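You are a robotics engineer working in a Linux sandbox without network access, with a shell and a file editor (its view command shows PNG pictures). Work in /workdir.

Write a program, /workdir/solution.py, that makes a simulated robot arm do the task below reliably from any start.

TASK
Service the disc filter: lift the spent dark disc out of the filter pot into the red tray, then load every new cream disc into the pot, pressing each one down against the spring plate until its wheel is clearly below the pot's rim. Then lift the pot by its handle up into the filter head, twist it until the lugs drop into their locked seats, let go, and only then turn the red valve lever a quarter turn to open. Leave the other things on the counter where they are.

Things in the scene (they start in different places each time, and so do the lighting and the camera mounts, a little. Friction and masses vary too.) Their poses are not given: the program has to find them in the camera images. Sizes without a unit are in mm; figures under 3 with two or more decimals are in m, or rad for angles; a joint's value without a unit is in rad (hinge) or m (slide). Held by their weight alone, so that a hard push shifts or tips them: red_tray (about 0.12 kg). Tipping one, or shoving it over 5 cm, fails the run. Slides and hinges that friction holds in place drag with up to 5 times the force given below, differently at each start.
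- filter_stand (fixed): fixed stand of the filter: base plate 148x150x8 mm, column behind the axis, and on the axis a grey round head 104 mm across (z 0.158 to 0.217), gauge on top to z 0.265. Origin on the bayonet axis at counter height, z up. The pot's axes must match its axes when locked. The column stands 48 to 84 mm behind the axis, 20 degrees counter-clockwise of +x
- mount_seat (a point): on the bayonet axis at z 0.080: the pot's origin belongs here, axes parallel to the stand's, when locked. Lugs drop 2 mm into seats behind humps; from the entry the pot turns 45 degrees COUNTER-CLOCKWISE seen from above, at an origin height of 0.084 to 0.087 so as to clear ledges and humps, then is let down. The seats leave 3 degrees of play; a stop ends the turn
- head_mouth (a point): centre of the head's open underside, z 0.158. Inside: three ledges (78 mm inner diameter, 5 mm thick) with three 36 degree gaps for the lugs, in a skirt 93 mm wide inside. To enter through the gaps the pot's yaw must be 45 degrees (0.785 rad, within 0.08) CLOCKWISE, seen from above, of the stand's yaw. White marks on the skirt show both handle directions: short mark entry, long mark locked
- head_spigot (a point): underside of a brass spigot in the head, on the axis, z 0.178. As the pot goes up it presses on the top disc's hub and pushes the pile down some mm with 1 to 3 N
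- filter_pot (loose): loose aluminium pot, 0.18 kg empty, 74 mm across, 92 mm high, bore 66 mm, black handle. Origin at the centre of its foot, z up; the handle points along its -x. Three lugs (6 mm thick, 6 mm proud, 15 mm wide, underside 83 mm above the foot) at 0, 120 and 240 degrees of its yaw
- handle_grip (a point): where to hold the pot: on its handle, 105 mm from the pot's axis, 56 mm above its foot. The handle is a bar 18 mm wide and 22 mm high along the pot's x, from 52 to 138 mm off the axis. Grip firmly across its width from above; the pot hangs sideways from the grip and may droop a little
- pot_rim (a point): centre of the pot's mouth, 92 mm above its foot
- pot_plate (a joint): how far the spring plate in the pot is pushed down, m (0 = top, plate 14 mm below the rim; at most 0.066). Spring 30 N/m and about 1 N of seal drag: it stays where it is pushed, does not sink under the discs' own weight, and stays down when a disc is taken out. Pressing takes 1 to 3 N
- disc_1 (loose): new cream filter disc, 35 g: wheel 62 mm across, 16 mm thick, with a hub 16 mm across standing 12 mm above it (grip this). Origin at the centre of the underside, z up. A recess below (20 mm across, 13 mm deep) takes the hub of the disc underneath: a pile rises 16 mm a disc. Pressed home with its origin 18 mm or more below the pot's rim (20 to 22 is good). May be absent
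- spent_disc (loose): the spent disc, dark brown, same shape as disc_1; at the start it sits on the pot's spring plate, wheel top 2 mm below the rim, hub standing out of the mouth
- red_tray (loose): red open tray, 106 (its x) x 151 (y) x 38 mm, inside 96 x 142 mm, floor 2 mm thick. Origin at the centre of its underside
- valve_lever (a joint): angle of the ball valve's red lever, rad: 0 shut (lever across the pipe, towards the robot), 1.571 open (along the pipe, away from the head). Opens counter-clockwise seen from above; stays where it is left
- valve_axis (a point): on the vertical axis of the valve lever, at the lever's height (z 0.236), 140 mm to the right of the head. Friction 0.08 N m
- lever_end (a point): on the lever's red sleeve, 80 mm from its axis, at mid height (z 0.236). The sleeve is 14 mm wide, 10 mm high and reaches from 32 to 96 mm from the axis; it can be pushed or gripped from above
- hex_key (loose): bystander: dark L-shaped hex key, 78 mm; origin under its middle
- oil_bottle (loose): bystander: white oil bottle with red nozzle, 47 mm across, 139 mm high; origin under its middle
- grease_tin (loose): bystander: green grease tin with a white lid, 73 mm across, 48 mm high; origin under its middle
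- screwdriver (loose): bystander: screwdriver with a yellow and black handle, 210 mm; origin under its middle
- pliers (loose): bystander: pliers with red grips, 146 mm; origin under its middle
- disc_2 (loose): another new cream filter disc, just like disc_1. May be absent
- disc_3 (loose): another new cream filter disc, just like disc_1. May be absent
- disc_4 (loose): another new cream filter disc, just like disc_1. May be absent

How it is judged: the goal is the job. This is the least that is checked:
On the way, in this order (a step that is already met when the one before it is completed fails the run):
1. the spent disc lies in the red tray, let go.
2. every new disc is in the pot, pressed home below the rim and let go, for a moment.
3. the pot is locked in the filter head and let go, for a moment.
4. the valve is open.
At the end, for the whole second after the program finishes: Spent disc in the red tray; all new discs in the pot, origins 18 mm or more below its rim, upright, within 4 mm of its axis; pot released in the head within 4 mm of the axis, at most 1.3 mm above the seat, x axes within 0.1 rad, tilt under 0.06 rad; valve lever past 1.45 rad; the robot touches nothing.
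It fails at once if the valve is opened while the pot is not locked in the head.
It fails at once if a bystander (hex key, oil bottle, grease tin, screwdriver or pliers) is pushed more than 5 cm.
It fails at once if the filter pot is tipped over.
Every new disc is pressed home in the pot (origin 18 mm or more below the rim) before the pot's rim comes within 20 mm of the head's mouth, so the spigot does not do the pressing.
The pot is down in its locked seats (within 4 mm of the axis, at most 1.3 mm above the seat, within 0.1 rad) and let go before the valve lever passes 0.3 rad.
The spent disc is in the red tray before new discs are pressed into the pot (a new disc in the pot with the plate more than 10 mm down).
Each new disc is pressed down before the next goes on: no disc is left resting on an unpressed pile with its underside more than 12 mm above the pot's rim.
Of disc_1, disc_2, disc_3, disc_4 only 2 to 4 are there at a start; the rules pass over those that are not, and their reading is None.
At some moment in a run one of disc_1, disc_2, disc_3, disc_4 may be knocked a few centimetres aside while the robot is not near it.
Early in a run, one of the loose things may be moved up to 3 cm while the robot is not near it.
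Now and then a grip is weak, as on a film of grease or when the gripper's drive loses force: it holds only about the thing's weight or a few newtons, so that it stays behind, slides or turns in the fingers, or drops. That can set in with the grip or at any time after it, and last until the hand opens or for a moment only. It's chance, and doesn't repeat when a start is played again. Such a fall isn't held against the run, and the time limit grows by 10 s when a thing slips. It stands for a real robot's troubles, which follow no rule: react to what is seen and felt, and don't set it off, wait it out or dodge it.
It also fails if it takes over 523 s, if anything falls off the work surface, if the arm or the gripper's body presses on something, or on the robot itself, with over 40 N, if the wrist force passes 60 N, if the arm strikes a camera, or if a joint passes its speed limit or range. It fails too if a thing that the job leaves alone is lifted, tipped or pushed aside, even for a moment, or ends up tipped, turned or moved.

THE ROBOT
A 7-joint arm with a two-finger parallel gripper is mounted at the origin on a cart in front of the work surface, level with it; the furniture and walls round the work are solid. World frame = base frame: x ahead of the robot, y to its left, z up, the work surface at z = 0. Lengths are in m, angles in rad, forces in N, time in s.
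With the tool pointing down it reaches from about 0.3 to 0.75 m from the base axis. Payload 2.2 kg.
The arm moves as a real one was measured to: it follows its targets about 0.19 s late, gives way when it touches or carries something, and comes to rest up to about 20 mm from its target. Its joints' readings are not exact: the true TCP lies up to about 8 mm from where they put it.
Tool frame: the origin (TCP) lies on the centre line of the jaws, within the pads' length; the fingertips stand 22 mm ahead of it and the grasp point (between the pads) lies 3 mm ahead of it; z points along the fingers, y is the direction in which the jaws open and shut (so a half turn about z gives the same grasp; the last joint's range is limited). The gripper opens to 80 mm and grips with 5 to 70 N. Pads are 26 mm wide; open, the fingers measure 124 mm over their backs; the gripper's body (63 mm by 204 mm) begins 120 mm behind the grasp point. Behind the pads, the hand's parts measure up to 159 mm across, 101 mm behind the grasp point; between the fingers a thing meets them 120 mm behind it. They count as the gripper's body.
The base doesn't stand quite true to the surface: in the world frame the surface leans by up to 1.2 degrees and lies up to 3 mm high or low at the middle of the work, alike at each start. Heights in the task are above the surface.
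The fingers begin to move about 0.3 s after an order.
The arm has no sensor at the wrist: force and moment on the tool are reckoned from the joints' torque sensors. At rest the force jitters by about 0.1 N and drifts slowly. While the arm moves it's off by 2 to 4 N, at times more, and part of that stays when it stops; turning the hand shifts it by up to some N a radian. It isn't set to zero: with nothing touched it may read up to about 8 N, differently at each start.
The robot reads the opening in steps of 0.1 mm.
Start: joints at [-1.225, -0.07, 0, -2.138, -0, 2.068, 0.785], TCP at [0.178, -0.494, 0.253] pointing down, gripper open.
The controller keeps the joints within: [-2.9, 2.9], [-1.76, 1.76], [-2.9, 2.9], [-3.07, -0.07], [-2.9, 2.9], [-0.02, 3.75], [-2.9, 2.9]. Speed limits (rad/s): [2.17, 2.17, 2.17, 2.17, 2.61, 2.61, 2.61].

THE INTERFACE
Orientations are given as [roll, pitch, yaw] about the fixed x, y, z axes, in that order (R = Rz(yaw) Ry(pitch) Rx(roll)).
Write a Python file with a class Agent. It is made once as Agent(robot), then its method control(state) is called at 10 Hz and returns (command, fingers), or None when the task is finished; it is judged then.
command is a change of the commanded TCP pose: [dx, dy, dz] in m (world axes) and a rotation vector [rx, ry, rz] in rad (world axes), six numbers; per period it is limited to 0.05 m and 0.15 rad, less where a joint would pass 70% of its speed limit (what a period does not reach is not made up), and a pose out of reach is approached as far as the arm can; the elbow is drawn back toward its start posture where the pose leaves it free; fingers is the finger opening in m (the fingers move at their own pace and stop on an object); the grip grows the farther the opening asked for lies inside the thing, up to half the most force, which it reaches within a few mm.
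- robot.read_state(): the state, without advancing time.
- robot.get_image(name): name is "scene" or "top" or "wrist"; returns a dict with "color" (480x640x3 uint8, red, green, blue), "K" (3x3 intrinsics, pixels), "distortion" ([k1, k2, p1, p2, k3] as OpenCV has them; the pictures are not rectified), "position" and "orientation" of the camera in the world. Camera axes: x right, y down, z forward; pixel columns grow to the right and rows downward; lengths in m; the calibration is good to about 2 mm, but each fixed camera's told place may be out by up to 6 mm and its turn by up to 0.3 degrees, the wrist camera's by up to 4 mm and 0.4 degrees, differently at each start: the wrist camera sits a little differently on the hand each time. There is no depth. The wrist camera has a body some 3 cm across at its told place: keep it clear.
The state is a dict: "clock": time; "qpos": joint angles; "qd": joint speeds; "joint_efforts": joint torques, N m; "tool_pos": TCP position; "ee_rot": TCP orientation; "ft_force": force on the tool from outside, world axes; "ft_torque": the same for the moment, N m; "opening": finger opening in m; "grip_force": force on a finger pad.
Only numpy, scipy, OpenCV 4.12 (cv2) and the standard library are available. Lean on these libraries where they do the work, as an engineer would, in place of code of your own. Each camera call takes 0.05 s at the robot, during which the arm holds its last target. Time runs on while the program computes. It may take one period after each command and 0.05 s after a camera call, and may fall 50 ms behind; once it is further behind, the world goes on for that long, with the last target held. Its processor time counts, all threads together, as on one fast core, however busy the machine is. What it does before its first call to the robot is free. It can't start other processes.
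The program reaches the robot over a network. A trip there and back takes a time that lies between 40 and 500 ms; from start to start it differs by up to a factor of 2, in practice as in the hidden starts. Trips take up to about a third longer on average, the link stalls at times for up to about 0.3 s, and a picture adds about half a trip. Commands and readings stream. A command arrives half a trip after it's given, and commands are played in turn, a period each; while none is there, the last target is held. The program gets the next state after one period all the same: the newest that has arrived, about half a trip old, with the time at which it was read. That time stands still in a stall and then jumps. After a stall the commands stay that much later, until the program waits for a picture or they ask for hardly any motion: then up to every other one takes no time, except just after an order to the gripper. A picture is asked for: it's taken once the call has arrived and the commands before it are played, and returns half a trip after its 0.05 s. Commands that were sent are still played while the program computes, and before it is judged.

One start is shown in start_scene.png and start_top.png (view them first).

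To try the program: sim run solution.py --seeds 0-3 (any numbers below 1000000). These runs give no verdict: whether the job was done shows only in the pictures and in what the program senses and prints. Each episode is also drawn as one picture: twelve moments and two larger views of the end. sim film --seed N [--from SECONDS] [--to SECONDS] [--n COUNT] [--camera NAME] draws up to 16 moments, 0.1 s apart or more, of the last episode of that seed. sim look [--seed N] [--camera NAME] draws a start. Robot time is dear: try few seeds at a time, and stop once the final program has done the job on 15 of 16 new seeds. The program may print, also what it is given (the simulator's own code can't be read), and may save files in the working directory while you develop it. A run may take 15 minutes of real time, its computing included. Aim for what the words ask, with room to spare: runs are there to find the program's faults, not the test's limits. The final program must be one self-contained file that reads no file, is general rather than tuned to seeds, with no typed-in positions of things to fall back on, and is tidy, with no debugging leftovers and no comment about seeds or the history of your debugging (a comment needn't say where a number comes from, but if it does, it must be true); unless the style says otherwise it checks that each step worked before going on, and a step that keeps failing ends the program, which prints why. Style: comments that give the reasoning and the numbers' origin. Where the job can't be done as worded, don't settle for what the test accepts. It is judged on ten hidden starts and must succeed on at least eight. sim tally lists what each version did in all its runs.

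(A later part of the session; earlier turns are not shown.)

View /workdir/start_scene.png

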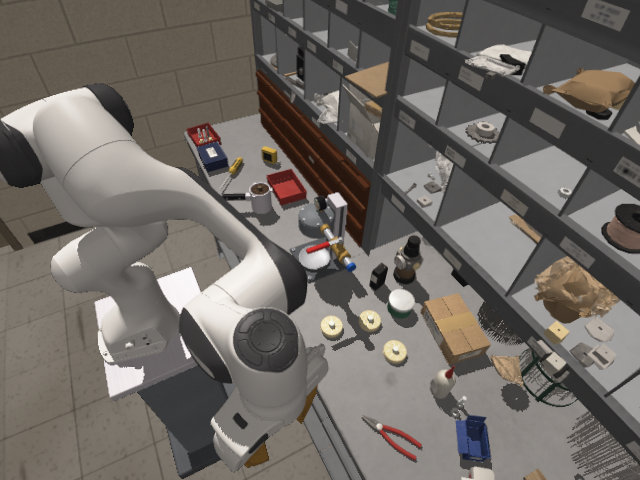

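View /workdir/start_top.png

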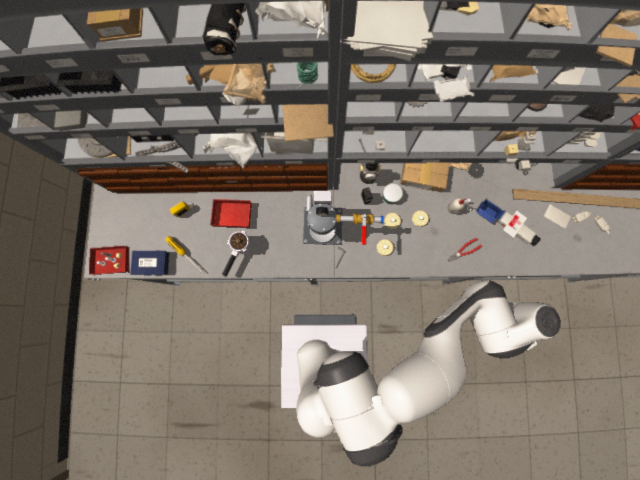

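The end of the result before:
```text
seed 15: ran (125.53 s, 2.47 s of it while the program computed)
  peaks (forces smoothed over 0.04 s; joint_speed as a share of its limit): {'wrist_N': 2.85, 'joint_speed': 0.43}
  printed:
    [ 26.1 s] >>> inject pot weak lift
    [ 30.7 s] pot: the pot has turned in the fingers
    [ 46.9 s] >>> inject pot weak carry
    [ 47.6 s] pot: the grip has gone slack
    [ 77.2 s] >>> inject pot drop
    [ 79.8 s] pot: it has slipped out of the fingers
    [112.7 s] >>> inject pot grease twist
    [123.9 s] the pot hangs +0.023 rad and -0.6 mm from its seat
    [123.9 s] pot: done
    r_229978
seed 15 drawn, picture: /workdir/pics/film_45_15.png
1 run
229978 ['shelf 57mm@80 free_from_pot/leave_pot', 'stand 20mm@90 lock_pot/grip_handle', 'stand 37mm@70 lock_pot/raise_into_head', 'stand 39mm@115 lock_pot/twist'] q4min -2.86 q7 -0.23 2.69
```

```bash
cd /workdir && python3 dev/show.py 229978 views 28 125; python3 dev/show.py 229978 log 112 123 8 | cut -c1-150
```

View /tmp/a.png

```text
112.6 [452.2  83.3 150. ] e [ 8.3  5.4 -0.3] [  2   3 -91] b [-0.6 -0.2  0.6] F [-0.5  0.5 -2.2] 15.9 35 lock_pot/twist/follow
113.4 [443.6  75.3 150. ] e [ 8.   6.7 -0.2] [  2   3 -96] b [-0.6 -0.2  0.7] F [ 0.6  0.2 -1.3] 16.4 35 lock_pot/twist/follow
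114.2 [435.9  66.4 149.9] e [7.2 7.7 1.9] [  1  -1 -96] b [-0.6 -0.2 -0.7] F [0.3 1.2 0.7] 17.9 35 lock_pot/twist/follow
115.0 [429.3  56.7 149.8] e [6.5 8.1 0.7] [ -2  -2 -92] b [-0.6 -0.2 -0.9] F [-2.2  1.3  0.4] 17.9 35 lock_pot/twist/follow
115.8 [423.8  46.3 149.8] e [5.1 9.2 0.5] [  1   0 -93] b [-0.6 -0.2 -1. ] F [-3.   1.1  0.2] 17.9 35 lock_pot/twist/follow
116.6 [421.   39.5 149.7] e [2.1 6.3 0.1] [  3   0 -49] b [-0.6 -0.2 -1.1] F [-4.   2.1 -0.6] 17.9 35 lock_pot/twist/follow
117.4 [421.   39.5 149.7] e [-0.1  2.   0.3] [ 3 -2 -1] b [-0.6 -0.2 -1.2] F [-4.1  1.1 -1.8] 17.9 35 lock_pot/twist/follow
118.2 [421.   39.5 147. ] e [-1.   1.1  1.9] [ 3  0 -1] b [-0.6 -0.2 -1.2] F [-2.6 -0.1 -0.5] 17.9 35 ist/let_pot_down/move/follow
119.0 [421.   39.5 144.2] e [-0.8  0.5  0.7] [2 1 1] b [-0.6 -0.2 -1.2] F [-1.6 -0.5  0.6] 17.9 35 ist/let_pot_down/hold/follow
119.8 [421.   39.5 144.2] e [-0.6  0.2 -0.9] [2 1 0] b [-0.6 -0.2 -1.2] F [-3.2 -0.7  1.2] 17.9 35 ist/let_pot_down/hold/follow
120.6 [421.   39.5 144.2] e [-0.6  0.2 -0.9] [2 1 1] b [-0.6 -0.2 -1.2] F [-2.8 -0.7  1.2] 17.9 35 leave_pot/let_go/hold/follow
121.4 [416.   41.3 160.5] e [  4.4  -0.9 -17.2] [3 0 1] b [ 0.2 -0.4  0.4] F [-3.1 -0.4  1.2] 50.0 35 ave_pot/back_off/move/follow
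122.2 [403.6  45.8 201.3] e [  9.   -5.  -34.1] [ 0  6 -3] b [ 0.2 -0.4  0.4] F [-1.3 -1.4 -0.9] 50.0 0 ot/find_handle/arrive/follow
123.0 [403.6  45.8 201.3] e [-1.2 -2.1 -1. ] [ 0 -4 -1] b [0.9 0.7 0.7] F [-2.7 -0.4 -0.5] 50.0 0 find_handle/look/hold/follow
```

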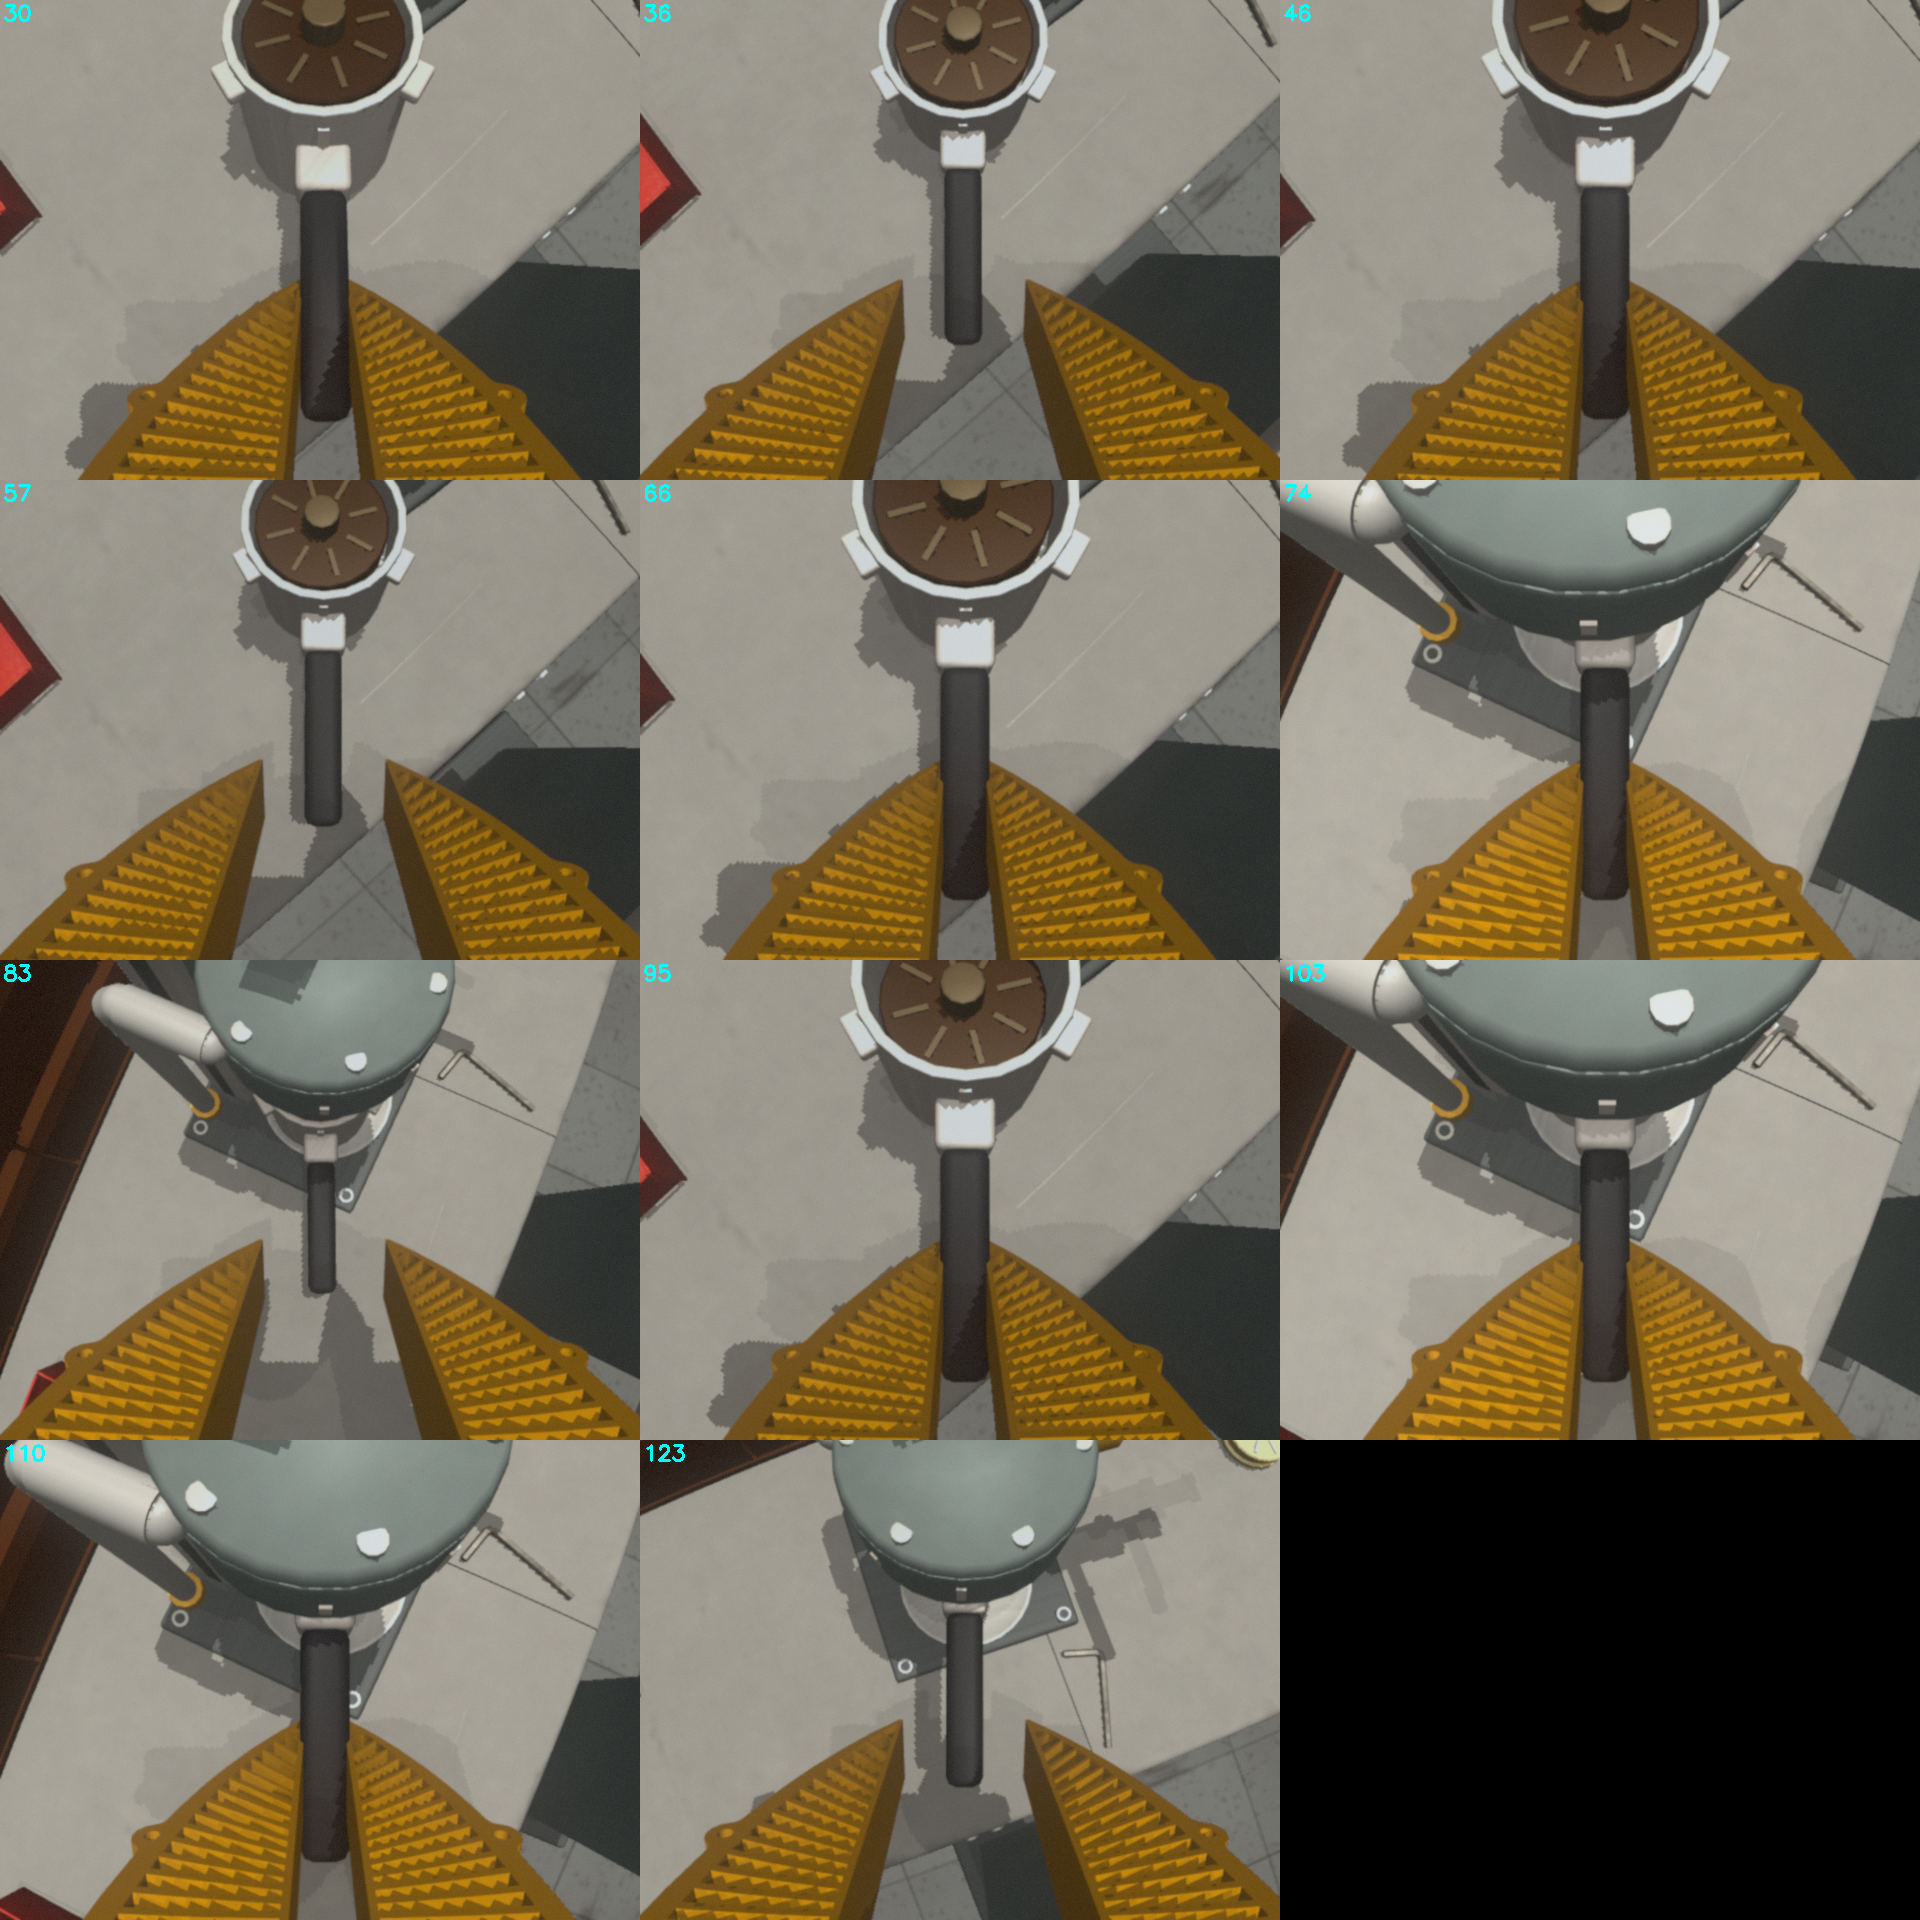

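```bash
cd /workdir && awk 'length>120{print FILENAME": "FNR": "length}' src/*.py; python3 -m pyflakes solution.py 2>&1 | head; sed -n 60,330p src/c_task.py
```

```bash
cd /workdir && sed -n 330,900p src/c_task.py
```

```text
src/b_vision.py: 199: 124
src/b_vision.py: 239: 121
src/b_vision.py: 485: 124
src/c_task.py: 93: 123
src/c_task.py: 549: 121
src/c_task.py: 781: 122
src/c_task.py: 854: 127
    for lean in (0.0, 0.15, -0.15, 0.3, -0.3, 0.45):
        for yaw in np.radians(np.arange(-105, 196, 15)):
            grasps = [hub_grasp(disc, yaw, lean) for disc in discs]
            way_in = [raised(grasp @ shift(z=-back), up) for grasp in grasps
                      for back, up in ((0, 0), (.04, 0), (HOVER, 0), (HOVER, .05), (HOVER, .12))]
            points = np.vstack([apply(T, HAND) for T in way_in])
            room = min(clearance(points, obstacles), 0.025)
            cost = 0.01 * abs(lean) / 0.3 + 0.002 * abs(yaw - liked_yaw) - room
            options.append((cost, room, yaw, lean, way_in))
    for _, room, yaw, lean, way_in in sorted(options, key=lambda option: option[0]):
        if room > 0.004 and all(Arm.reaches(T) for T in way_in[::2]):
            return yaw, lean
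    raise Trouble("there is no room for the hand over the disc")


def under_wheel(disc):
    """Upright frame under an upturned disc, where the counter would be, with x to its raised edge."""
    centre = apply(disc, (0, 0, WHEEL_H / 2))
    return upright(centre - (0, 0, UPTURNED_Z), np.arctan2(disc[1, 2], disc[0, 2]))


def wheel_grasp(yaw, lean):
    """Tool pose in that frame, across the wheel, with the fingertips 10 mm past its centre."""
    return shift(z=UPTURNED_Z) @ hand_down(yaw, lean) @ shift(z=0.010 - TIP)


def plan_wheel_grasp(wheel, obstacles):
    """The level diameter is best.  Within 0.9 rad of it the lower fingertip still gets 6 mm of the
    wheel, and stays off the counter."""
    options = []
    for lean, askew, half_turn in product((0.0, 0.3, -0.3), (0.0, 0.45, -0.45, 0.9, -0.9), (0.0, np.pi)):
        grasp = wheel_grasp(askew + half_turn, lean)
        way_in = [wheel @ grasp @ shift(z=-back) for back in (0, .04, HOVER, .15)]
        points = np.vstack([apply(T @ shift(y=side * (OPEN - HUB_OPENING) / 2), HAND) for T in way_in for side in (1, -1)])
        options.append((min(clearance(points, obstacles), 0.012), grasp, way_in))
    for room, grasp, way_in in sorted(options, key=lambda option: -option[0]):
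        if room > 0.002 and all(Arm.reaches(T) for T in way_in[::2]):
            return grasp
    raise Trouble("there is no room for the hand over the upturned disc")


# ------------------------------------------------------------------ the job

SPENT_DEPTH = 0.018     # the spent disc's origin below the rim
PRESSED = 0.021         # a new disc's origin below the rim: the middle of the 20 to 22 mm asked for
# A disc that slips out over the rim bounces back the way it came.  So the hand comes in along the
# counter, not from its edge, with the camera leading.
POT_YAW = 1.6
LOOK_AHEAD = 0.075      # from this far short of the pot a held disc does not hide it
OVER_RIM = RIM + 0.021  # a carried disc's underside passes 14 mm over the hub that stands out of the pot
POT_HEIGHTS = RIM + np.array([-0.02, -0.007, 0.006])    # of a disc in the pot, on the pile, on the rim

# The lean keeps the camera 20 mm outside the head's skirt, where it sees both that and the handle.
# Any more of it would take the last joint to its limit at the entry.
PIVOT = shift(-0.105, 0, HANDLE_Z)
HANDLE_GRASP = PIVOT @ hand_down(0, 0.28) @ shift(z=-GRASP_POINT)
HANDLE_OPENING = 0.050
DROOP = 0.035           # measured: what a full pot sags in a sound grip
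CARRY_Z = 0.030         # the pot's foot clears the dish on the base plate, and no more
# Clear of the head and its base plate, the pot's rim can be seen and it can be set down.  It waits
# there turned back from the entry's yaw, again for the last joint's sake.  In the stand's frame.
STANDBY = turn(ENTRY_YAW) @ shift(-0.135, 0, CARRY_Z) @ turn(0.45)
BELOW_MOUTH = MOUTH - RIM - 0.006
TWIST_Z = 0.0855        # middle of the 0.084 to 0.087 at which the lugs run free
ON_LEDGES = 0.3         # turned this far from the entry, half of each lug lies over its ledge

EMPTY = 0.003           # the soft pads give 8 mm on a hub at full force; shut on nothing they read 0.4
FIRM = 25               # N; a sound grip reads 35
# Axes whose error is integrated.  In the others the arm stays soft, and a part can find its way.
ALL_AXES, UPRIGHT_ONLY, NO_AXES = np.ones(6), np.array([0, 0, 1, 1, 1, 0]), np.zeros(6)


class Blocked(Trouble):
    """The hand has met more resistance than the step should cost."""


class Agent:
    """The job is one generator that yields the tool's reference pose, period by period."""

    def __init__(self, robot):
        self.robot = robot
        self.arm = Arm()
        self.fingers, self.axes = OPEN, ALL_AXES
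        self.told_mount = self.mount = None         # wrist camera on the hand, as told and as measured
        self.stand = self.tray = self.pot = None
        self.held = None                            # pose, in the tool frame, of what the hand holds
        self.least_grip = None                      # N; while set, a lost or slack grip ends the step
        self.places = []                            # of the new discs at the start
        self.loaded = 0
        self.press_depth = PRESSED + 0.001          # a push stops short; each check corrects this
        self.lost_at = None                         # where the hand was when it last lost a disc
        self.check_pot_first = False                # that disc may have come down on the pot
        self.steps = self.job()

    def control(self, state):
        self.arm.sense(state)
        try:
            return self.arm.step(next(self.steps), self.axes), self.fingers
        except StopIteration:
            return None

    def say(self, text):
        print(f"[{self.arm.state['clock']:5.1f} s] {text}")

    def job(self):
        try:
            yield from self.retry("finding the parts", self.survey, self.park)
            yield from self.retry("taking out the spent disc", self.remove_spent, self.back_off)
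            while self.loaded < len(self.places):
                name = f"disc {self.loaded + 1} of {len(self.places)}"
                yield from self.retry(f"loading {name}", self.load_disc, self.free_from_disc)
                yield from self.retry(f"pressing {name}", self.press_disc, self.back_off)
            yield from self.retry("locking the pot", self.lock_pot, self.free_from_pot)
            yield from self.retry("opening the valve", self.open_valve, self.back_off)
            self.say("the filter is serviced")
        except (GiveUp, Trouble) as reason:
            self.say(f"giving up: {reason}")
        yield from self.hold(5)

    def retry(self, name, step, free_hand, tries=5):
        """Runs a step that ends with its own check.  Each new try starts from what it sees."""
        for attempt in range(tries):
            try:
                yield from step(again=attempt > 0)
                self.say(f"{name}: done")
                return
            except Trouble as trouble:
                self.say(f"{name}: {trouble}")
            self.least_grip = None
            self.relax()
            yield from free_hand()
        raise GiveUp(f"{name} failed {tries} times")

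    # -------------------------------------------------------------- moving

    def hold(self, periods):
        yield from self.follow([self.arm.reference] * periods)

    def follow(self, references, limit=None):
        """Passes references on while watching the grip and, if given, a limit on the rise in force."""
        forces = deque([self.arm.state["ft_force"]] * 3, maxlen=3)
        start = forces[0]
        for T in references:
            yield T
            state = self.arm.state
            forces.append(state["ft_force"])
            if self.least_grip is not None and state["opening"] < EMPTY:
                raise Trouble("it has slipped out of the fingers")
            if self.least_grip and state["grip_force"] < self.least_grip:
                raise Trouble("the grip has gone slack")
            if limit and np.linalg.norm(np.mean(forces, axis=0) - start) > limit:
                self.relax()
                raise Blocked("the way is blocked")

    def path(self, *poses, speed=0.25, spin=0.9):
        """References through the poses.  No coordinate overshoots a waypoint, speed builds up and
        dies down over 0.5 s, and it is cut wherever a joint would pass 40 % of its limit."""
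        points = np.array([coordinates(T) for T in (self.arm.reference, *poses)])
        legs = np.diff(points, axis=0)
        times = np.maximum(np.linalg.norm(legs[:, :3], axis=1) / speed, np.linalg.norm(legs[:, 3:], axis=1) / spin)
        times = np.r_[0, np.cumsum(times + 1e-3)]
        curve = PchipInterpolator(times, points)

        def poses_at(moments):
            return [pose_rpy(c[:3], c[3:]) for c in curve(moments)]

        moments = np.linspace(0, times[-1], int(np.ceil(times[-1] / PERIOD)) + 1)
        periods = np.r_[0, np.cumsum(np.maximum(self.arm.speed_shares(poses_at(moments[1:])) / 0.4, 1))]
        count = int(np.ceil(periods[-1]))
        progress = np.cumsum(np.convolve(np.ones(count), np.ones(5))) / (5 * count)
        return poses_at(np.interp(progress * periods[-1], periods, moments))

    def move(self, *poses, limit=None, **rates):
        yield from self.follow(self.path(*poses, **rates), limit)

    def settled(self, tolerance, patience=35):
        """Holds the reference until the arm rests within tolerance of it, or patience runs out."""
        good = 0
        for _ in range(patience):
            yield self.arm.reference
            error = difference(self.arm.reference, self.arm.tool) * self.axes
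            near = np.linalg.norm(error[:3]) < tolerance and np.linalg.norm(error[3:]) < 10 * tolerance
            good = good + 1 if near and np.abs(self.arm.state["qd"]).max() < 0.06 else 0
            if good == 3:
                return

    def settle(self, tolerance):
        yield from self.follow(self.settled(tolerance))

    def push(self, *poses, limit, tolerance=0.0007, **rates):
        """A slow move into contact.  The force reading wanders by up to 4 N: limits allow for that."""
        yield from self.follow(chain(self.path(*poses, **rates), self.settled(tolerance, 50)), limit)

    def relax(self):
        """Drops the stretch that was built up against a contact."""
        self.arm.bias = np.zeros(6)
        self.axes = ALL_AXES

    def travel(self, T):
        """Takes the empty hand to T over the top of everything, straight up and straight down."""
        out, over = (raised(X, max(TRAVEL_Z - X[2, 3], 0)) for X in (self.arm.reference, T))
        middle = (coordinates(out) + coordinates(over)) / 2
        middle[0] = min(middle[0], SHELF_X - 0.25)      # the hand swings round well off the shelves
        yield from self.move(out, pose_rpy(middle[:3], middle[3:]), over, T)
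        yield from self.arrive()

    def arrive(self):
        """Ends a fast move in free air: nothing is approached before the arm is where it should be."""
        def catch_up():
            for _ in range(4):
                yield from self.settled(0.006)
                error = difference(self.arm.reference, self.arm.tool)
                there = np.linalg.norm(error[:3]) < 0.006 and np.linalg.norm(error[3:]) < 0.06
                if not there or np.linalg.norm(self.arm.bias * [1, 1, 1, .1, .1, .1]) > 0.005:
                    self.arm.rebase()
                if there:
                    return
            raise GiveUp("the arm does not reach its target")

        yield from self.follow(catch_up(), limit=18)

    def park(self):
        """Swings the arm to the nearer side, out of the top camera's way."""
        side = 1 if self.arm.tool[1, 3] > 0 else -1
        yield from self.travel(shift(0.2, side * 0.45, TRAVEL_Z) @ hand_down(side * 1.0))

    def grip(self, width, part):
        """Shuts the fingers as hard as they go on a part at the given pose, and checks where they
        stop and how hard they press.  A weak grip is opened and taken anew."""
        for _ in range(3):
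            self.fingers = 0.0
            for _ in range(30):
                yield from self.hold(1)
                if self.arm.state["opening"] < width + 0.002:
                    break
            yield from self.hold(5)
            opening, force = self.arm.state["opening"], self.arm.state["grip_force"]
            if not EMPTY < opening < width + 0.002:
                raise Trouble(f"the fingers closed to {1000 * opening:.1f} mm")
            if force >= FIRM:
                self.held, self.least_grip = inv(self.arm.tool) @ part, 0
                return
            self.say(f"the grip holds only {force:.0f} N")
            yield from self.let_go(width + 0.016)
        raise Trouble("the grip stays weak")

    def let_go(self, opening):
        self.fingers, self.held, self.least_grip = opening, None, None
        self.arm.load = (0.0, np.zeros(3))
        for _ in range(25):
            yield from self.hold(1)
            if self.arm.state["opening"] > opening - 0.004:
                return

    def back_off(self, distance=0.05):
        """Opens the fingers if they are shut, and draws the hand straight back unless it is high up."""
        if not self.fingers:
            yield from self.let_go(np.clip(self.arm.state["opening"] + 0.024, HUB_OPENING, OPEN))
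        self.relax()
        if self.arm.reference[2, 3] < TRAVEL_Z - 0.01:
            yield from self.move(self.arm.reference @ shift(z=-distance), speed=0.1)

    def holding(self):
        return self.held is not None and self.arm.state["opening"] > EMPTY

    def hand_for(self, part):
        """The tool pose that brings the held part to the given pose."""
        return part @ inv(self.held)

    # -------------------------------------------------------------- looking
```

```text

    def look(self):
        """A wrist picture, once the arm's lag of 0.19 s has died away."""
        yield from self.hold(3)
        view = View(self.robot.get_image("wrist"))
        self.arm.sense(self.robot.read_state())
        view.tool = view.camera @ inv(self.told_mount)
        view.camera = view.tool @ self.mount
        view.hide_fingers(self.arm.state["opening"])
        return view

    def look_down_on(self, place):
        """A wrist picture from over everything, with the camera straight above the place."""
        self.fingers = OPEN
        yield from self.travel(shift(place[0] - self.mount[0, 3], place[1], TRAVEL_Z) @ hand_down(0))
        return (yield from self.look())

    def look_from_top(self):
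        return View(self.robot.get_image("top"))

    def calibrate(self):
        """The fingers are in the picture and their size is known: that tells where the camera is."""
        view, tool = View(self.robot.get_image("wrist")), self.arm.tool
        outline = partial(finger_outline, min(self.arm.state["opening"], OPEN))
        start = slide_search(view, outline, tool, 0.008)[0]
        found = fit([view], outline, start, spread(0.004, 0.004, 0, 0.007), prior=tool)
        self.mount = inv(trusted(found, "the fingers", 0.7)) @ view.camera
        self.told_mount = inv(tool) @ view.camera

    def measure_pot(self, views):
        """Updates the pot's pose; it may have been pushed since it was last seen."""
        start = handle_yaw(views[0], slide_search(views[0], rim_outline, self.pot, 0.045)[0])
        self.pot = trusted(fit(views, pot_outline, start, spread(0.005, 0.003, 0, 0.08)), "the pot", 0.45)

    def over_pot(self, yaw, ahead=0.0):
        """Hand pose for a look at the pot, with the fingertips 45 mm over its rim."""
        return upright(self.pot[:3, 3], yaw) @ shift(-ahead, 0, RIM + TIP + 0.045) @ hand_down(0)

    def survey(self, again):
        yield from self.settle(0.02)
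        if self.mount is None:
            self.calibrate()
        top = self.look_from_top()
        self.stand, self.tray = find_stand(top), find_tray(top)
        self.pot = handle_yaw(top, upright(find_spent(top, RIM)))
        self.places = find_discs(top)
        if not 2 <= len(self.places) <= 4:
            raise Trouble(f"{len(self.places)} new discs in the top picture")
        # From here the camera is over the stand's front and sees head, base plate and lever.
        yield from self.travel(self.stand @ shift(-0.115, -0.075, TRAVEL_Z + 0.01) @ hand_down(0, 0.3))
        guesses = [self.stand @ turn(a) for a in np.linspace(-0.06, 0.06, 13 if again else 7)]
        found = best_fit((yield from self.look()), stand_outline, guesses, 0.025, spread(0.005, 0.006, 0.008, 0.03))
        self.stand = trusted(found, "the stand", 0.45)
        self.pot[2, 3] = self.stand[2, 3]

    # -------------------------------------------------------------- picking up a disc

    def on_counter(self, place, height=0.0):
        """A point over the counter, whose level is known best from the pot that stands on it."""
        return np.r_[place[:2], self.pot[2, 3] + height]

    def search_counter(self, place, outline):
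        """Pose of a disc that has fallen or been knocked, seen from high above."""
        view = yield from self.look_down_on(place)
        return trusted(fallen_disc(view, outline, self.on_counter(place), 0.05), "the disc", 0.5)

    def obstacles(self, disc):
        """What the hand must keep clear of: everything but what the disc lies on."""
        on_pot = disc[2, 3] > self.pot[2, 3] + RIM * 0.7
        on_tray = np.all(np.abs(apply(inv(self.tray), disc[:3, 3])[:2]) < (0.053, 0.075))
        return [(self.stand, STAND)] + [(self.pot, POT)] * (not on_pot) + [(self.tray, TRAY)] * (not on_tray)

    def take_disc(self, disc, outline, slanted, liked_yaw=0.0, later=()):
        """Measures a disc from just short of the grasp, and grips it by the hub."""
        yaw, lean = plan_hub_grasp([disc, *later], self.obstacles(disc), liked_yaw)
        self.fingers = HUB_OPENING
        yield from self.travel(hub_grasp(disc, yaw, lean) @ shift(z=-HOVER))
        view = yield from self.look()
        if slanted:
            found = slanted_disc(view, outline, disc[:3, 3], disc[2, 3] + np.array([-0.005, 0.005]), 0.015)
        else:
            found = best_fit(view, outline, [disc], 0.03, spread(0.01, 0.006, 0.01))
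        found = trusted(found, "the disc", 0.5 if slanted else 0.75)
        if np.linalg.norm(found[:3, 3] - disc[:3, 3]) > 0.022:     # the plan left the hand no more room
            raise Trouble("the disc has moved")
        yield from self.close_in(hub_grasp(found, yaw, lean), 2 * HUB_R, facing(found, yaw))

    def take_upturned(self, disc, outline):
        """Grips an upturned disc by its wheel.  What is held is the frame under it."""
        wheel = under_wheel(disc)
        grasp = wheel @ plan_wheel_grasp(wheel, self.obstacles(disc))
        self.fingers = OPEN
        yield from self.travel(grasp @ shift(z=-HOVER))
        found = upturned_disc((yield from self.look()), outline, wheel[:3, 3], 0.012)
        found = under_wheel(trusted(found, "the upturned disc", 0.6))
        yield from self.close_in(shift(*(found - wheel)[:3, 3]) @ grasp, 2 * WHEEL_R, found, 0.035)

    def close_in(self, grasp, width, part, slow=0.014):
        """Comes down on a part, feeling its way over the last stretch, and grips it."""
        yield from self.move(grasp @ shift(z=-slow), speed=0.1)
        yield from self.settle(0.003)
        yield from self.push(grasp, limit=9, speed=0.02, tolerance=0.001)
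        yield from self.grip(width, part)

    def turn_over(self):
        """Rights the upturned disc that is in the hand, and returns the place where that was done.

        It has to pass the vertical by 0.28 rad to fall on its underside, so from flat it takes a
        turn of 1.85 rad, and it gets 2.0.  For that it is laid down and gripped anew, with the
        hand leaning the other way, in the room that the other discs have left beside the valve.
        """
        place = self.on_counter((FRONT_X + 0.075, self.stand[1, 3] - 0.36))
        yaw = 0.25      # leaning in this plane, the wrist passes well clear of its singularity

        def leaning(height, first, last):
            return [shift(*place) @ shift(z=height) @ wheel_grasp(yaw, lean) for lean in np.linspace(first, last, 6)]

        yield from self.move(self.arm.reference @ shift(z=-0.05), speed=0.08)
        yield from self.travel(leaning(0.04, 0, 0)[-1])
        with suppress(Blocked):
            yield from self.push(leaning(0.004, 0, 0)[-1], limit=8, speed=0.02, tolerance=0.002)
        yield from self.back_off(HOVER)
        disc = trusted(upturned_disc((yield from self.look()), disc_outline, place, 0.025), "the upturned disc", 0.6)
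        place = self.on_counter(under_wheel(disc)[:3, 3])
        # Turn the way that lifts the edge that is already raised; if none is, away from the counter's
        # edge.  At -0.7 the wrist is 30 mm off the shelves; at 1.3 the hand is low, beyond that edge.
        first, last = (-0.7, 1.3) if disc[:2, 2] @ (np.cos(yaw), np.sin(yaw)) > 0.15 else (1.3, -0.7)
        yield from self.move(*leaning(0.05, 0, first), spin=0.5)
        yield from self.arrive()
        yield from self.move(leaning(0.02, 0, first)[-1], speed=0.05)
        yield from self.push(leaning(0, 0, first)[-1], limit=9, speed=0.02, tolerance=0.001)
        yield from self.grip(2 * WHEEL_R, shift(*place))
        yield from self.move(*leaning(0.03, first, last), speed=0.05, spin=0.4)
        yield from self.arrive()
        with suppress(Blocked):     # on its edge, the wheel's centre stands 11 mm higher than before
            yield from self.push(leaning(0.014, 0, last)[-1], limit=8, speed=0.02, tolerance=0.002)
        yield from self.let_go(OPEN)
        yield from self.move(*leaning(0.05, last, 0), spin=0.5)
        yield from self.arrive()
        return place

    # -------------------------------------------------------------- the spent disc

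    def remove_spent(self, again):
        place = self.pot[:3, 3]
        if again:
            yield from self.park()
            top = self.look_from_top()
            self.tray, place = find_tray(top), find_spent(top, RIM)
        self.tray = upright(self.on_counter(self.tray[:3, 3]), yaw_of(self.tray))
        # With its camera towards the robot the hand is narrowest towards the shelves behind the tray.
        plan = {"liked_yaw": np.pi, "later": [raised(self.tray, 0.002)]}
        if not again or np.linalg.norm(place[:2] - self.pot[:2, 3]) < 0.05:
            yield from self.take_spent_from_pot(**plan)
        else:
            disc = yield from self.search_counter(find_spent(top, WHEEL_H), spent_outline)
            if self.lies_in_tray(disc):
                return
            if upside_down(disc):
                yield from self.take_upturned(disc, spent_outline)
            else:
                yield from self.take_disc(disc, spent_outline, True, **plan)
        yield from self.put_in_tray()

    def take_spent_from_pot(self, liked_yaw, later):
        """Measures the pot from two sides.  The dark wheel does not stand out against the bore, so
        it is the hub that shows whether the disc sits in the pot or has come down on the rim."""
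        yaw, lean = plan_hub_grasp([raised(self.pot, RIM - SPENT_DEPTH), *later], [(self.stand, STAND)], liked_yaw)
        self.fingers = OPEN
        yield from self.travel(self.over_pot(yaw, LOOK_AHEAD - 0.01))
        views = [(yield from self.look())]
        self.measure_pot(views)
        seated = raised(self.pot, RIM - SPENT_DEPTH)
        if best_fit(views[0], hub_outline, [seated], 0.002, spread(0.001, 0.002)).support < 0.5:
            found = slanted_disc(views[0], spent_outline, seated[:3, 3], self.pot[2, 3] + POT_HEIGHTS, 0.04)
            if found.support > 0.6 and np.linalg.norm(found.pose[:2, 3] - seated[:2, 3]) > 0.003:
                yield from self.take_disc(found.pose, spent_outline, True, liked_yaw, later)
                return
        yield from self.move(hub_grasp(seated, yaw, lean) @ shift(z=-0.045), speed=0.12)
        views.append((yield from self.look()))
        self.measure_pot(views)
        seated = upright(apply(self.pot, (0, 0, RIM - SPENT_DEPTH)), yaw)
        self.fingers = HUB_OPENING
        yield from self.close_in(hub_grasp(seated, yaw, lean), 2 * HUB_R, seated)

    def put_in_tray(self):
        disc = self.arm.reference @ self.held

        def hand_at(T, height, yaw):
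            return self.hand_for(upright(self.on_counter(T[:3, 3], height), yaw))

        yaw = yaw_of(disc)
        yield from self.move(self.hand_for(disc @ shift(z=0.015)), hand_at(disc, OVER_RIM, yaw), speed=0.06)
        if self.arm.state["opening"] > WHEEL_R:
            # Round a wheel, the fingers can only open along the tray's length.  How an upturned disc
            # is slanted does not matter, so the hand is free to lean away from the shelves.
            self.held, yaw = inv(wheel_grasp(0, -0.2)), np.pi + yaw_of(self.tray)
            yield from self.travel(hand_at(self.tray, OVER_RIM, yaw))
        else:
            yield from self.move(hand_at(self.tray, OVER_RIM, yaw), speed=0.2)
            yield from self.arrive()
        # The tray may have been moved since the top picture.  If the disc and the fingers hide too
        # much of it, that picture has to do; the look after letting go shows how it went.
        view = yield from self.look()
        view.hide_wheel(view.tool @ self.held)
        found = best_fit(view, tray_outline, [self.tray], 0.045, spread(0.01, 0.002, 0, 0.1))
        self.tray = found.pose if found.support > 0.35 else self.tray
        # The disc may have slid down in the fingers a little: stop 4 mm over the tray's floor.
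        yield from self.move(hand_at(self.tray, 0.055, yaw), speed=0.1)
        yield from self.push(hand_at(self.tray, 0.006, yaw), limit=10, speed=0.04, tolerance=0.002)
        yield from self.back_off(0.1)
        found = fallen_disc((yield from self.look()), spent_outline, self.tray[:3, 3] + (0, 0, 0.002), 0.02)
        if not self.lies_in_tray(trusted(found, "the spent disc", 0.5)):
            raise Trouble("the spent disc is not in the tray")

    def lies_in_tray(self, disc):
        """The tray's inside leaves the wheel's centre 17 and 40 mm of room; 8 more for the cameras.
        A disc that is hub up and leans on a wall does not count: that one is laid down again."""
        centre = apply(inv(self.tray) @ disc, (0, 0, WHEEL_H / 2))
        return np.all(np.abs(centre) < (0.025, 0.048, UPTURNED_Z + 0.01)) and (upside_down(disc) or tilt_of(disc) < 0.15)

    # -------------------------------------------------------------- the new discs

    def load_disc(self, again):
        on_pot = (yield from self.disc_on_pot()) if self.check_pot_first else None
        if on_pot is not None:
            yield from self.take_disc(on_pot, disc_outline, True, POT_YAW)
        else:
            place = yield from self.next_disc(again)
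            disc, disturbed = upright(self.on_counter(place)), again or self.has_moved(place)
            if disturbed:
                disc = yield from self.search_counter(place, disc_outline)
            if upside_down(disc):
                self.say("the disc lies upside down")
                yield from self.take_upturned(disc, disc_outline)
                disc = yield from self.search_counter((yield from self.turn_over()), disc_outline)
                if upside_down(disc):
                    raise Trouble("the disc has fallen back upside down")
            yield from self.take_disc(disc, disc_outline, disturbed)
        yield from self.carry_to_pot()
        yield from self.insert()
        self.loaded += 1

    def disc_on_pot(self):
        """Pose of a disc that has fallen into the pot or onto its rim, if there is one."""
        view = yield from self.look_down_on(self.pot[:3, 3])
        found = slanted_disc(view, disc_outline, self.pot[:3, 3], self.pot[2, 3] + POT_HEIGHTS, 0.04)
        depth = self.pot[2, 3] + RIM - found.pose[2, 3]
        if found.support > 0.5 and shows_ribs(view, found.pose) and (depth < PRESSED - 0.008 or not self.loaded):
            return found.pose
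        self.check_pot_first = False
        return None

    def has_moved(self, place):
        return min(np.linalg.norm((place - first)[:2]) for first in self.places) > 0.012

    def discs_on_counter(self, **threshold):
        """Places of the new discs, without the one that may show in the pot."""
        top = self.look_from_top()
        in_pot = top.on_plane(top.project([apply(self.pot, (0, 0, RIM))]), WHEEL_H)[0]
        return [p for p in find_discs(top, **threshold) if np.linalg.norm((p - in_pot)[:2]) > 0.035]

    def next_disc(self, again):
        """Place of the next new disc, from a fresh picture: it may have been knocked aside.  Those
        nearest the lane go first, so that none is carried over another.  One that has fallen
< truncated lines 266-300 >
....5))
        yield from self.move(lifted, speed=0.06)
        before_pot = upright(self.pot[:3, 3], POT_YAW) @ shift(-LOOK_AHEAD, 0, OVER_RIM)
        yield from self.move(*way, self.hand_for(before_pot), speed=0.2)
        yield from self.arrive()

    def measure_held_disc(self, view):
        """Updates the disc's pose in the hand.  After a slip it hangs lower, and askew."""
        disc = view.tool @ self.held
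        found = best_fit(view, wheel_outline, [disc], 0.008, spread(0.003, 0.004, 0.03))
        if found.support < 0.85:
            hub = shift(z=HUB_TOP - 0.004)
            guesses = [disc @ hub @ pose((0, 0, z), (0, a, 0)) @ inv(hub)
                       for z in (0, -0.005) for a in np.linspace(-0.45, 0.45, 7)]
            askew = best_fit(view, wheel_outline, guesses, 0.008, [0.003, 0.001, 0.004, 0.02, 0.08, 0])
            found = askew if askew.support > found.support + 0.1 else found
        self.held = inv(view.tool) @ trusted(found, "the held disc", 0.6)

    def insert(self):
        """Sets the held disc into the pot, 6 mm short of home, and loosens the jaws."""
        view = yield from self.look()
        self.measure_held_disc(view)
        view.hide_wheel(view.tool @ self.held)
        self.measure_pot([view])
        aim = np.zeros(3)
        if self.loaded:
            # The bore and the hub below each leave 2 mm: go halfway between their centres.
            below = best_fit(view, stacked_outline, [raised(self.pot, RIM - PRESSED)], 0.003, spread(0.002, 0.0005))
            if below.support > 0.6:
                aim[:2] = np.clip(apply(inv(self.pot), below.pose[:3, 3])[:2] / 2, -0.001, 0.001)
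        mouth = upright(apply(self.pot, aim + (0, 0, RIM)), POT_YAW)
        yield from self.move(self.hand_for(raised(mouth, 0.019)), speed=0.12)
        yield from self.move(self.hand_for(raised(mouth, 0.012)), speed=0.012)
        yield from self.settle(0.0006)
        # A disc that slips out from here on drops into the bore, where it is meant to go.
        self.least_grip, self.axes = None, UPRIGHT_ONLY
        yield from self.push(self.hand_for(raised(mouth, 0.006 - PRESSED)), limit=12, speed=0.014, tolerance=0.002)
        yield from self.let_go(0.026)
        self.check_pot_first = False

    def free_from_disc(self):
        """A disc still in the hand is set down left of the stand's front corner, to be gripped anew."""
        self.lost_at = self.arm.tool[:3, 3]
        self.check_pot_first |= np.linalg.norm(self.lost_at[:2] - self.pot[:2, 3]) < 0.15
        if self.holding():
            here = self.arm.reference
            yield from self.move(raised(here, LANE_Z - here[2, 3]), speed=0.06)
            # With the camera towards the robot, the hand can go down beside the head.
            spot = shift(*apply(self.stand, (-0.115, 0.08, 0))[:2], LANE_Z) @ hand_down(np.pi)
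            yield from self.move(spot, speed=0.15)
            yield from self.arrive()
            height = apply(spot @ self.held, around(WHEEL_R, 0, circle(12)))[:, 2].min() - self.pot[2, 3]
            yield from self.move(raised(spot, 0.02 - height), speed=0.1)
            with suppress(Blocked):
                yield from self.push(raised(spot, 0.002 - height), limit=8, speed=0.015, tolerance=0.002)
        yield from self.back_off()

    def press_disc(self, again):
        """With the jaws loose round the hub, the fingertips alone set the depth, however it was held."""
        def tips_at(depth):
            return raised(hub_grasp(raised(self.pot, RIM - depth), POT_YAW, 0), -TIP_GAP)

        if again:
            self.fingers = 0.026
            yield from self.move(raised(tips_at(0), 0.02), speed=0.1)
            yield from self.settle(0.002)
        yield from self.move(tips_at(0 if again else PRESSED - 0.007), speed=0.02, spin=0.3)
        self.axes = UPRIGHT_ONLY
        yield from self.push(tips_at(self.press_depth), limit=14, speed=0.008)
        self.relax()
        yield from self.move(raised(self.arm.reference, 0.02), speed=0.05)
        # Two views 65 mm apart give the top disc's depth under the rim to about 0.5 mm.
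        self.fingers = OPEN
        views = []
        for ahead in (0.0, LOOK_AHEAD - 0.01):
            yield from self.move(self.over_pot(POT_YAW, ahead), speed=0.12)
            views.insert(0, (yield from self.look()))
        self.measure_pot(views)
        start = slide_search(views[0], stacked_outline, raised(self.pot, RIM - PRESSED), 0.004)[0]
        disc = trusted(fit(views, stacked_outline, start, spread(0.003, 0.006, 0.02)), "the top disc", 0.45)
        x, y, z = 1000 * apply(inv(raised(self.pot, RIM)), disc[:3, 3])
        report = f"the top disc is {-z:.1f} mm below the rim and {np.hypot(x, y):.1f} mm off the axis"
        self.press_depth += np.clip(PRESSED + z / 1000, -0.001, 0.002)
        if -z < 19.5 or np.hypot(x, y) > 3 or tilt_of(disc) > 0.08:
            raise Trouble(report)
        self.say(report)

    # -------------------------------------------------------------- the pot

    def in_head(self, yaw, height):
        """The pot's pose on the bayonet axis."""
        return self.stand @ turn(yaw) @ shift(z=height)

    def lock_pot(self, again):
        if not again:
            self.fingers = HANDLE_OPENING
            lookout = self.pot @ HANDLE_GRASP @ shift(z=-0.07)
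            yield from self.move(raised(self.arm.reference, 0.03), lookout @ shift(z=-0.04), lookout)
        hanging = yield from self.find_handle()
        if hanging and self.is_locked():
            return
        yield from self.grip_handle()
        if hanging:
            # The rim is out of sight, so the droop cannot be measured; it is taken to be as usual.
            self.held = self.held @ PIVOT @ pose(rotvec=(0, DROOP, 0)) @ inv(PIVOT)
            start = yaw_of(inv(self.stand) @ self.pot)
            self.axes = UPRIGHT_ONLY
            yield from self.push(self.hand_for(self.in_head(start, TWIST_Z)), limit=12, speed=0.008)
        else:
            start = ENTRY_YAW
            yield from self.raise_into_head()
        yield from self.twist(start)
        if not ((yield from self.find_handle()) and self.is_locked()):
            raise Trouble("the pot is not in its locked seats")

    def find_handle(self):
        """Updates the pot's pose from its handle, which is all that shows of it under the head.
        Tells whether the pot hangs in the head; the handle's size in the picture decides that."""
        yield from self.arrive()
        view = yield from self.look()
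        yaws = np.arange(ENTRY_YAW, LOCKED_YAW + 0.1, 0.03)
        hanging = best_fit(view, handle_outline, [self.in_head(a, SEAT) for a in yaws], 0.003,
                           spread(0.001, 0.002, 0.01, 0.03))
        if hanging.support > 0.7:
            self.pot = hanging.pose
            return True
        x, y, _ = (self.pot @ PIVOT)[:3, 3]
        guesses = [upright((x, y, self.stand[2, 3] + z + HANDLE_Z), yaw_of(self.pot) + a)
                   for z in (0, DISH_TOP) for a in np.linspace(-0.4, 0.4, 17)]
        found = best_fit(view, seen_from(PIVOT, handle_outline), guesses, 0.06, spread(0.005, 0.005, 0.005, 0.05))
        self.pot = trusted(found, "the pot's handle", 0.6) @ inv(PIVOT)
        return False

    def is_locked(self):
        """Within the seats' 3 degrees of play the lugs are past the humps, and the pot has dropped."""
        off = difference(inv(self.in_head(LOCKED_YAW, SEAT)) @ self.pot, np.eye(4))
        self.say(f"the pot hangs {off[5]:+.3f} rad and {1000 * off[2]:+.1f} mm from its seat")
        return -0.04 < off[5] < 0.08 and off[2] < 0.003

    def grip_handle(self):
        yield from self.close_in(self.pot @ HANDLE_GRASP, 0.018, self.pot, 0.032)
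        # The least slackening lets the pot swing down about the grip, so here that is watched too.
        self.least_grip = FIRM
        self.arm.load = (9.81 * (0.18 + 0.035 * len(self.places)), apply(self.held, (-0.012, 0, 0.05)))

    def in_hand(self, view, outline):
        """Fit of the held pot, which can have turned, or slid a little, between the pads."""
        return fit([view], seen_from(PIVOT, outline), view.tool @ self.held @ PIVOT,
                   [0.004, 0.002, 0.004, 0.02, 0.1, 0.03], reaches=(14, 9, 5, 3, 2, 1.5))

    def raise_into_head(self):
        entry = self.stand @ turn(ENTRY_YAW)
        yield from self.move(self.hand_for(upright(np.r_[self.pot[:2, 3], self.stand[2, 3] + CARRY_Z], yaw_of(self.pot))),
                             speed=0.03)
        under_head = np.linalg.norm((self.pot - entry)[:2, 3]) < 0.1
        yield from self.move(self.hand_for(self.stand @ STANDBY), speed=0.06 if under_head else 0.12)
        yield from self.arrive()
        view = yield from self.look()
        pot = trusted(self.in_hand(view, pot_outline), "the held pot", 0.6) @ inv(PIVOT)
        if tilt_of(pot) > 0.12:
            raise Trouble("the pot has turned in the fingers")
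        self.held = inv(view.tool) @ pot
        handle = inv(view.tool) @ self.in_hand(view, handle_outline).pose

        def check_grip(view):
            """A greasy grip is not felt, but the handle shows it.  Sound ones vary by 2 mm at the rim."""
            now = inv(view.tool) @ self.in_hand(view, handle_outline).pose
            if np.linalg.norm(apply((now - handle) @ inv(PIVOT), (0, 0, RIM))) > 0.006:
                raise Trouble("the pot has turned in the fingers")

        yield from self.move(self.hand_for(raised(entry, CARRY_Z)), self.hand_for(raised(entry, BELOW_MOUTH - 0.004)),
                             limit=12, speed=0.06)
        yield from self.settle(0.001)
        view = yield from self.look()
        check_grip(view)
        found = best_fit(view, stand_outline, [self.stand], 0.01, spread(0.003, 0.002, 0.005, 0.01))
        self.stand = trusted(found, "the head", 0.4)
        yield from self.move(self.hand_for(self.in_head(ENTRY_YAW, BELOW_MOUTH)), speed=0.012)
        yield from self.settle(0.0006)
        self.axes = UPRIGHT_ONLY
        yield from self.push(self.hand_for(self.in_head(ENTRY_YAW, TWIST_Z)), limit=12, speed=0.01)
        check_grip((yield from self.look()))

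    def turning(self, start, end):
        return [self.hand_for(self.in_head(a, TWIST_Z)) for a in np.linspace(start, end, 12)[1:]]

    def twist(self, start):
        """Turns the pot as far as the stop, 1.5 degrees past the seats' middle, and lets it down."""
        references = self.path(*self.turning(start, LOCKED_YAW + 0.025), spin=0.14)
        yield from self.follow(references + references[-1:] * 10, limit=12)
        yield from self.let_pot_down()

    def let_pot_down(self):
        self.axes, self.least_grip = NO_AXES, None
        self.arm.load = (0.0, np.zeros(3))
        yield from self.move(raised(self.arm.reference, SEAT - TWIST_Z), speed=0.006)
        yield from self.hold(10)
        yield from self.leave_pot()

    def leave_pot(self):
        if self.held is not None:
            self.pot = self.arm.tool @ self.held
        yield from self.let_go(HANDLE_OPENING)
        yield from self.back_off(0.06)

    def free_from_pot(self):
        """Leaves the pot hanging in the head if its lugs are well over the ledges.  Otherwise it is
        backed out the way it came, and set down on the counter, where it rights itself."""
        if self.holding():
            with suppress(Blocked):
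                pot = inv(self.stand) @ self.arm.tool @ self.held
                if pot[2, 3] > SEAT and yaw_of(pot) > ENTRY_YAW + ON_LEDGES:
                    yield from self.move(self.turning(0, yaw_of(pot))[-1], speed=0.02, spin=0.14)
                    yield from self.let_pot_down()
                    return
                yield from self.set_pot_down(pot)
        if self.held is not None or self.arm.state["opening"] < HANDLE_OPENING - 0.004:
            yield from self.leave_pot()
        else:
            yield from self.move(self.pot @ HANDLE_GRASP @ shift(z=-0.09), speed=0.08)

    def set_pot_down(self, pot):
        """`pot` is the held pot's pose in the stand's frame."""
        self.axes = NO_AXES
        if pot[2, 3] > SEAT:
            yield from self.move(*self.turning(yaw_of(inv(self.stand) @ self.arm.reference @ self.held), ENTRY_YAW), spin=0.14)
            yield from self.hold(10)
        if np.linalg.norm(pot[:2, 3]) < np.linalg.norm(STANDBY[:2, 3]) - 0.005:
            low = self.stand @ upright((*pot[:2, 3], CARRY_Z), ENTRY_YAW if pot[2, 3] > SEAT else yaw_of(pot))
            yield from self.move(self.hand_for(low), limit=14, speed=0.025)
            yield from self.move(self.hand_for(self.stand @ STANDBY), limit=14, speed=0.05)
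        self.axes = UPRIGHT_ONLY
        self.arm.load = (0.0, np.zeros(3))
        pot = self.arm.reference @ self.held
        ground = upright(np.r_[pot[:2, 3], self.stand[2, 3] + 0.001], yaw_of(pot))
        yield from self.push(self.hand_for(ground), limit=9, speed=0.02, tolerance=0.002)

    # -------------------------------------------------------------- the valve

    def find_lever(self):
        """The lever's pose on the valve's axis, and its angle."""
        axis = self.stand @ shift(*VALVE)
        guesses = [axis @ turn(a) for a in np.arange(-0.1, 1.75, 0.05)]
        found = best_fit((yield from self.look()), lever_outline, guesses, 0.007, spread(0.003, 0.002, 0, 0.05))
        lever = trusted(found, "the lever", 0.4)
        return lever, yaw_of(inv(axis) @ lever)

    def open_valve(self, again):
        # The fingertips reach 3 mm below the sleeve, and so stay over the pipe at the end.
        grasp = shift(-0.08, 0, TIP - 0.008) @ hand_down(0)
        lookout = self.stand @ shift(*VALVE) @ turn(np.pi / 4) @ shift(-0.1, 0, 0.13) @ hand_down(0)
        self.fingers = HUB_OPENING
        yield from self.travel(lookout)
        lever, angle = yield from self.find_lever()
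        if not again or angle < 1.5:
            yield from self.move(raised(lever @ grasp, 0.04), speed=0.15)
            yield from self.settle(0.004)
            yield from self.push(lever @ grasp, limit=9, speed=0.04, tolerance=0.0015)
            yield from self.grip(0.014, lever)
            # The fingers push the lever like a fork, whether or not they keep a firm hold of it.
            self.axes = UPRIGHT_ONLY
            turns = [lever @ turn(a) @ grasp for a in np.linspace(0, np.pi / 2 + 0.03 - angle, 16)[1:]]
            yield from self.move(*turns, limit=22, spin=0.4)
            self.axes = ALL_AXES
            with suppress(Blocked):     # that is the valve's stop
                yield from self.follow(self.settled(0.003, 25), limit=10)
            yield from self.back_off()
            yield from self.move(lookout, speed=0.15)
            _, angle = yield from self.find_lever()
        self.say(f"the lever stands at {angle:.2f} rad")
        if angle < 1.5:
            raise Trouble("the valve is not fully open")
```

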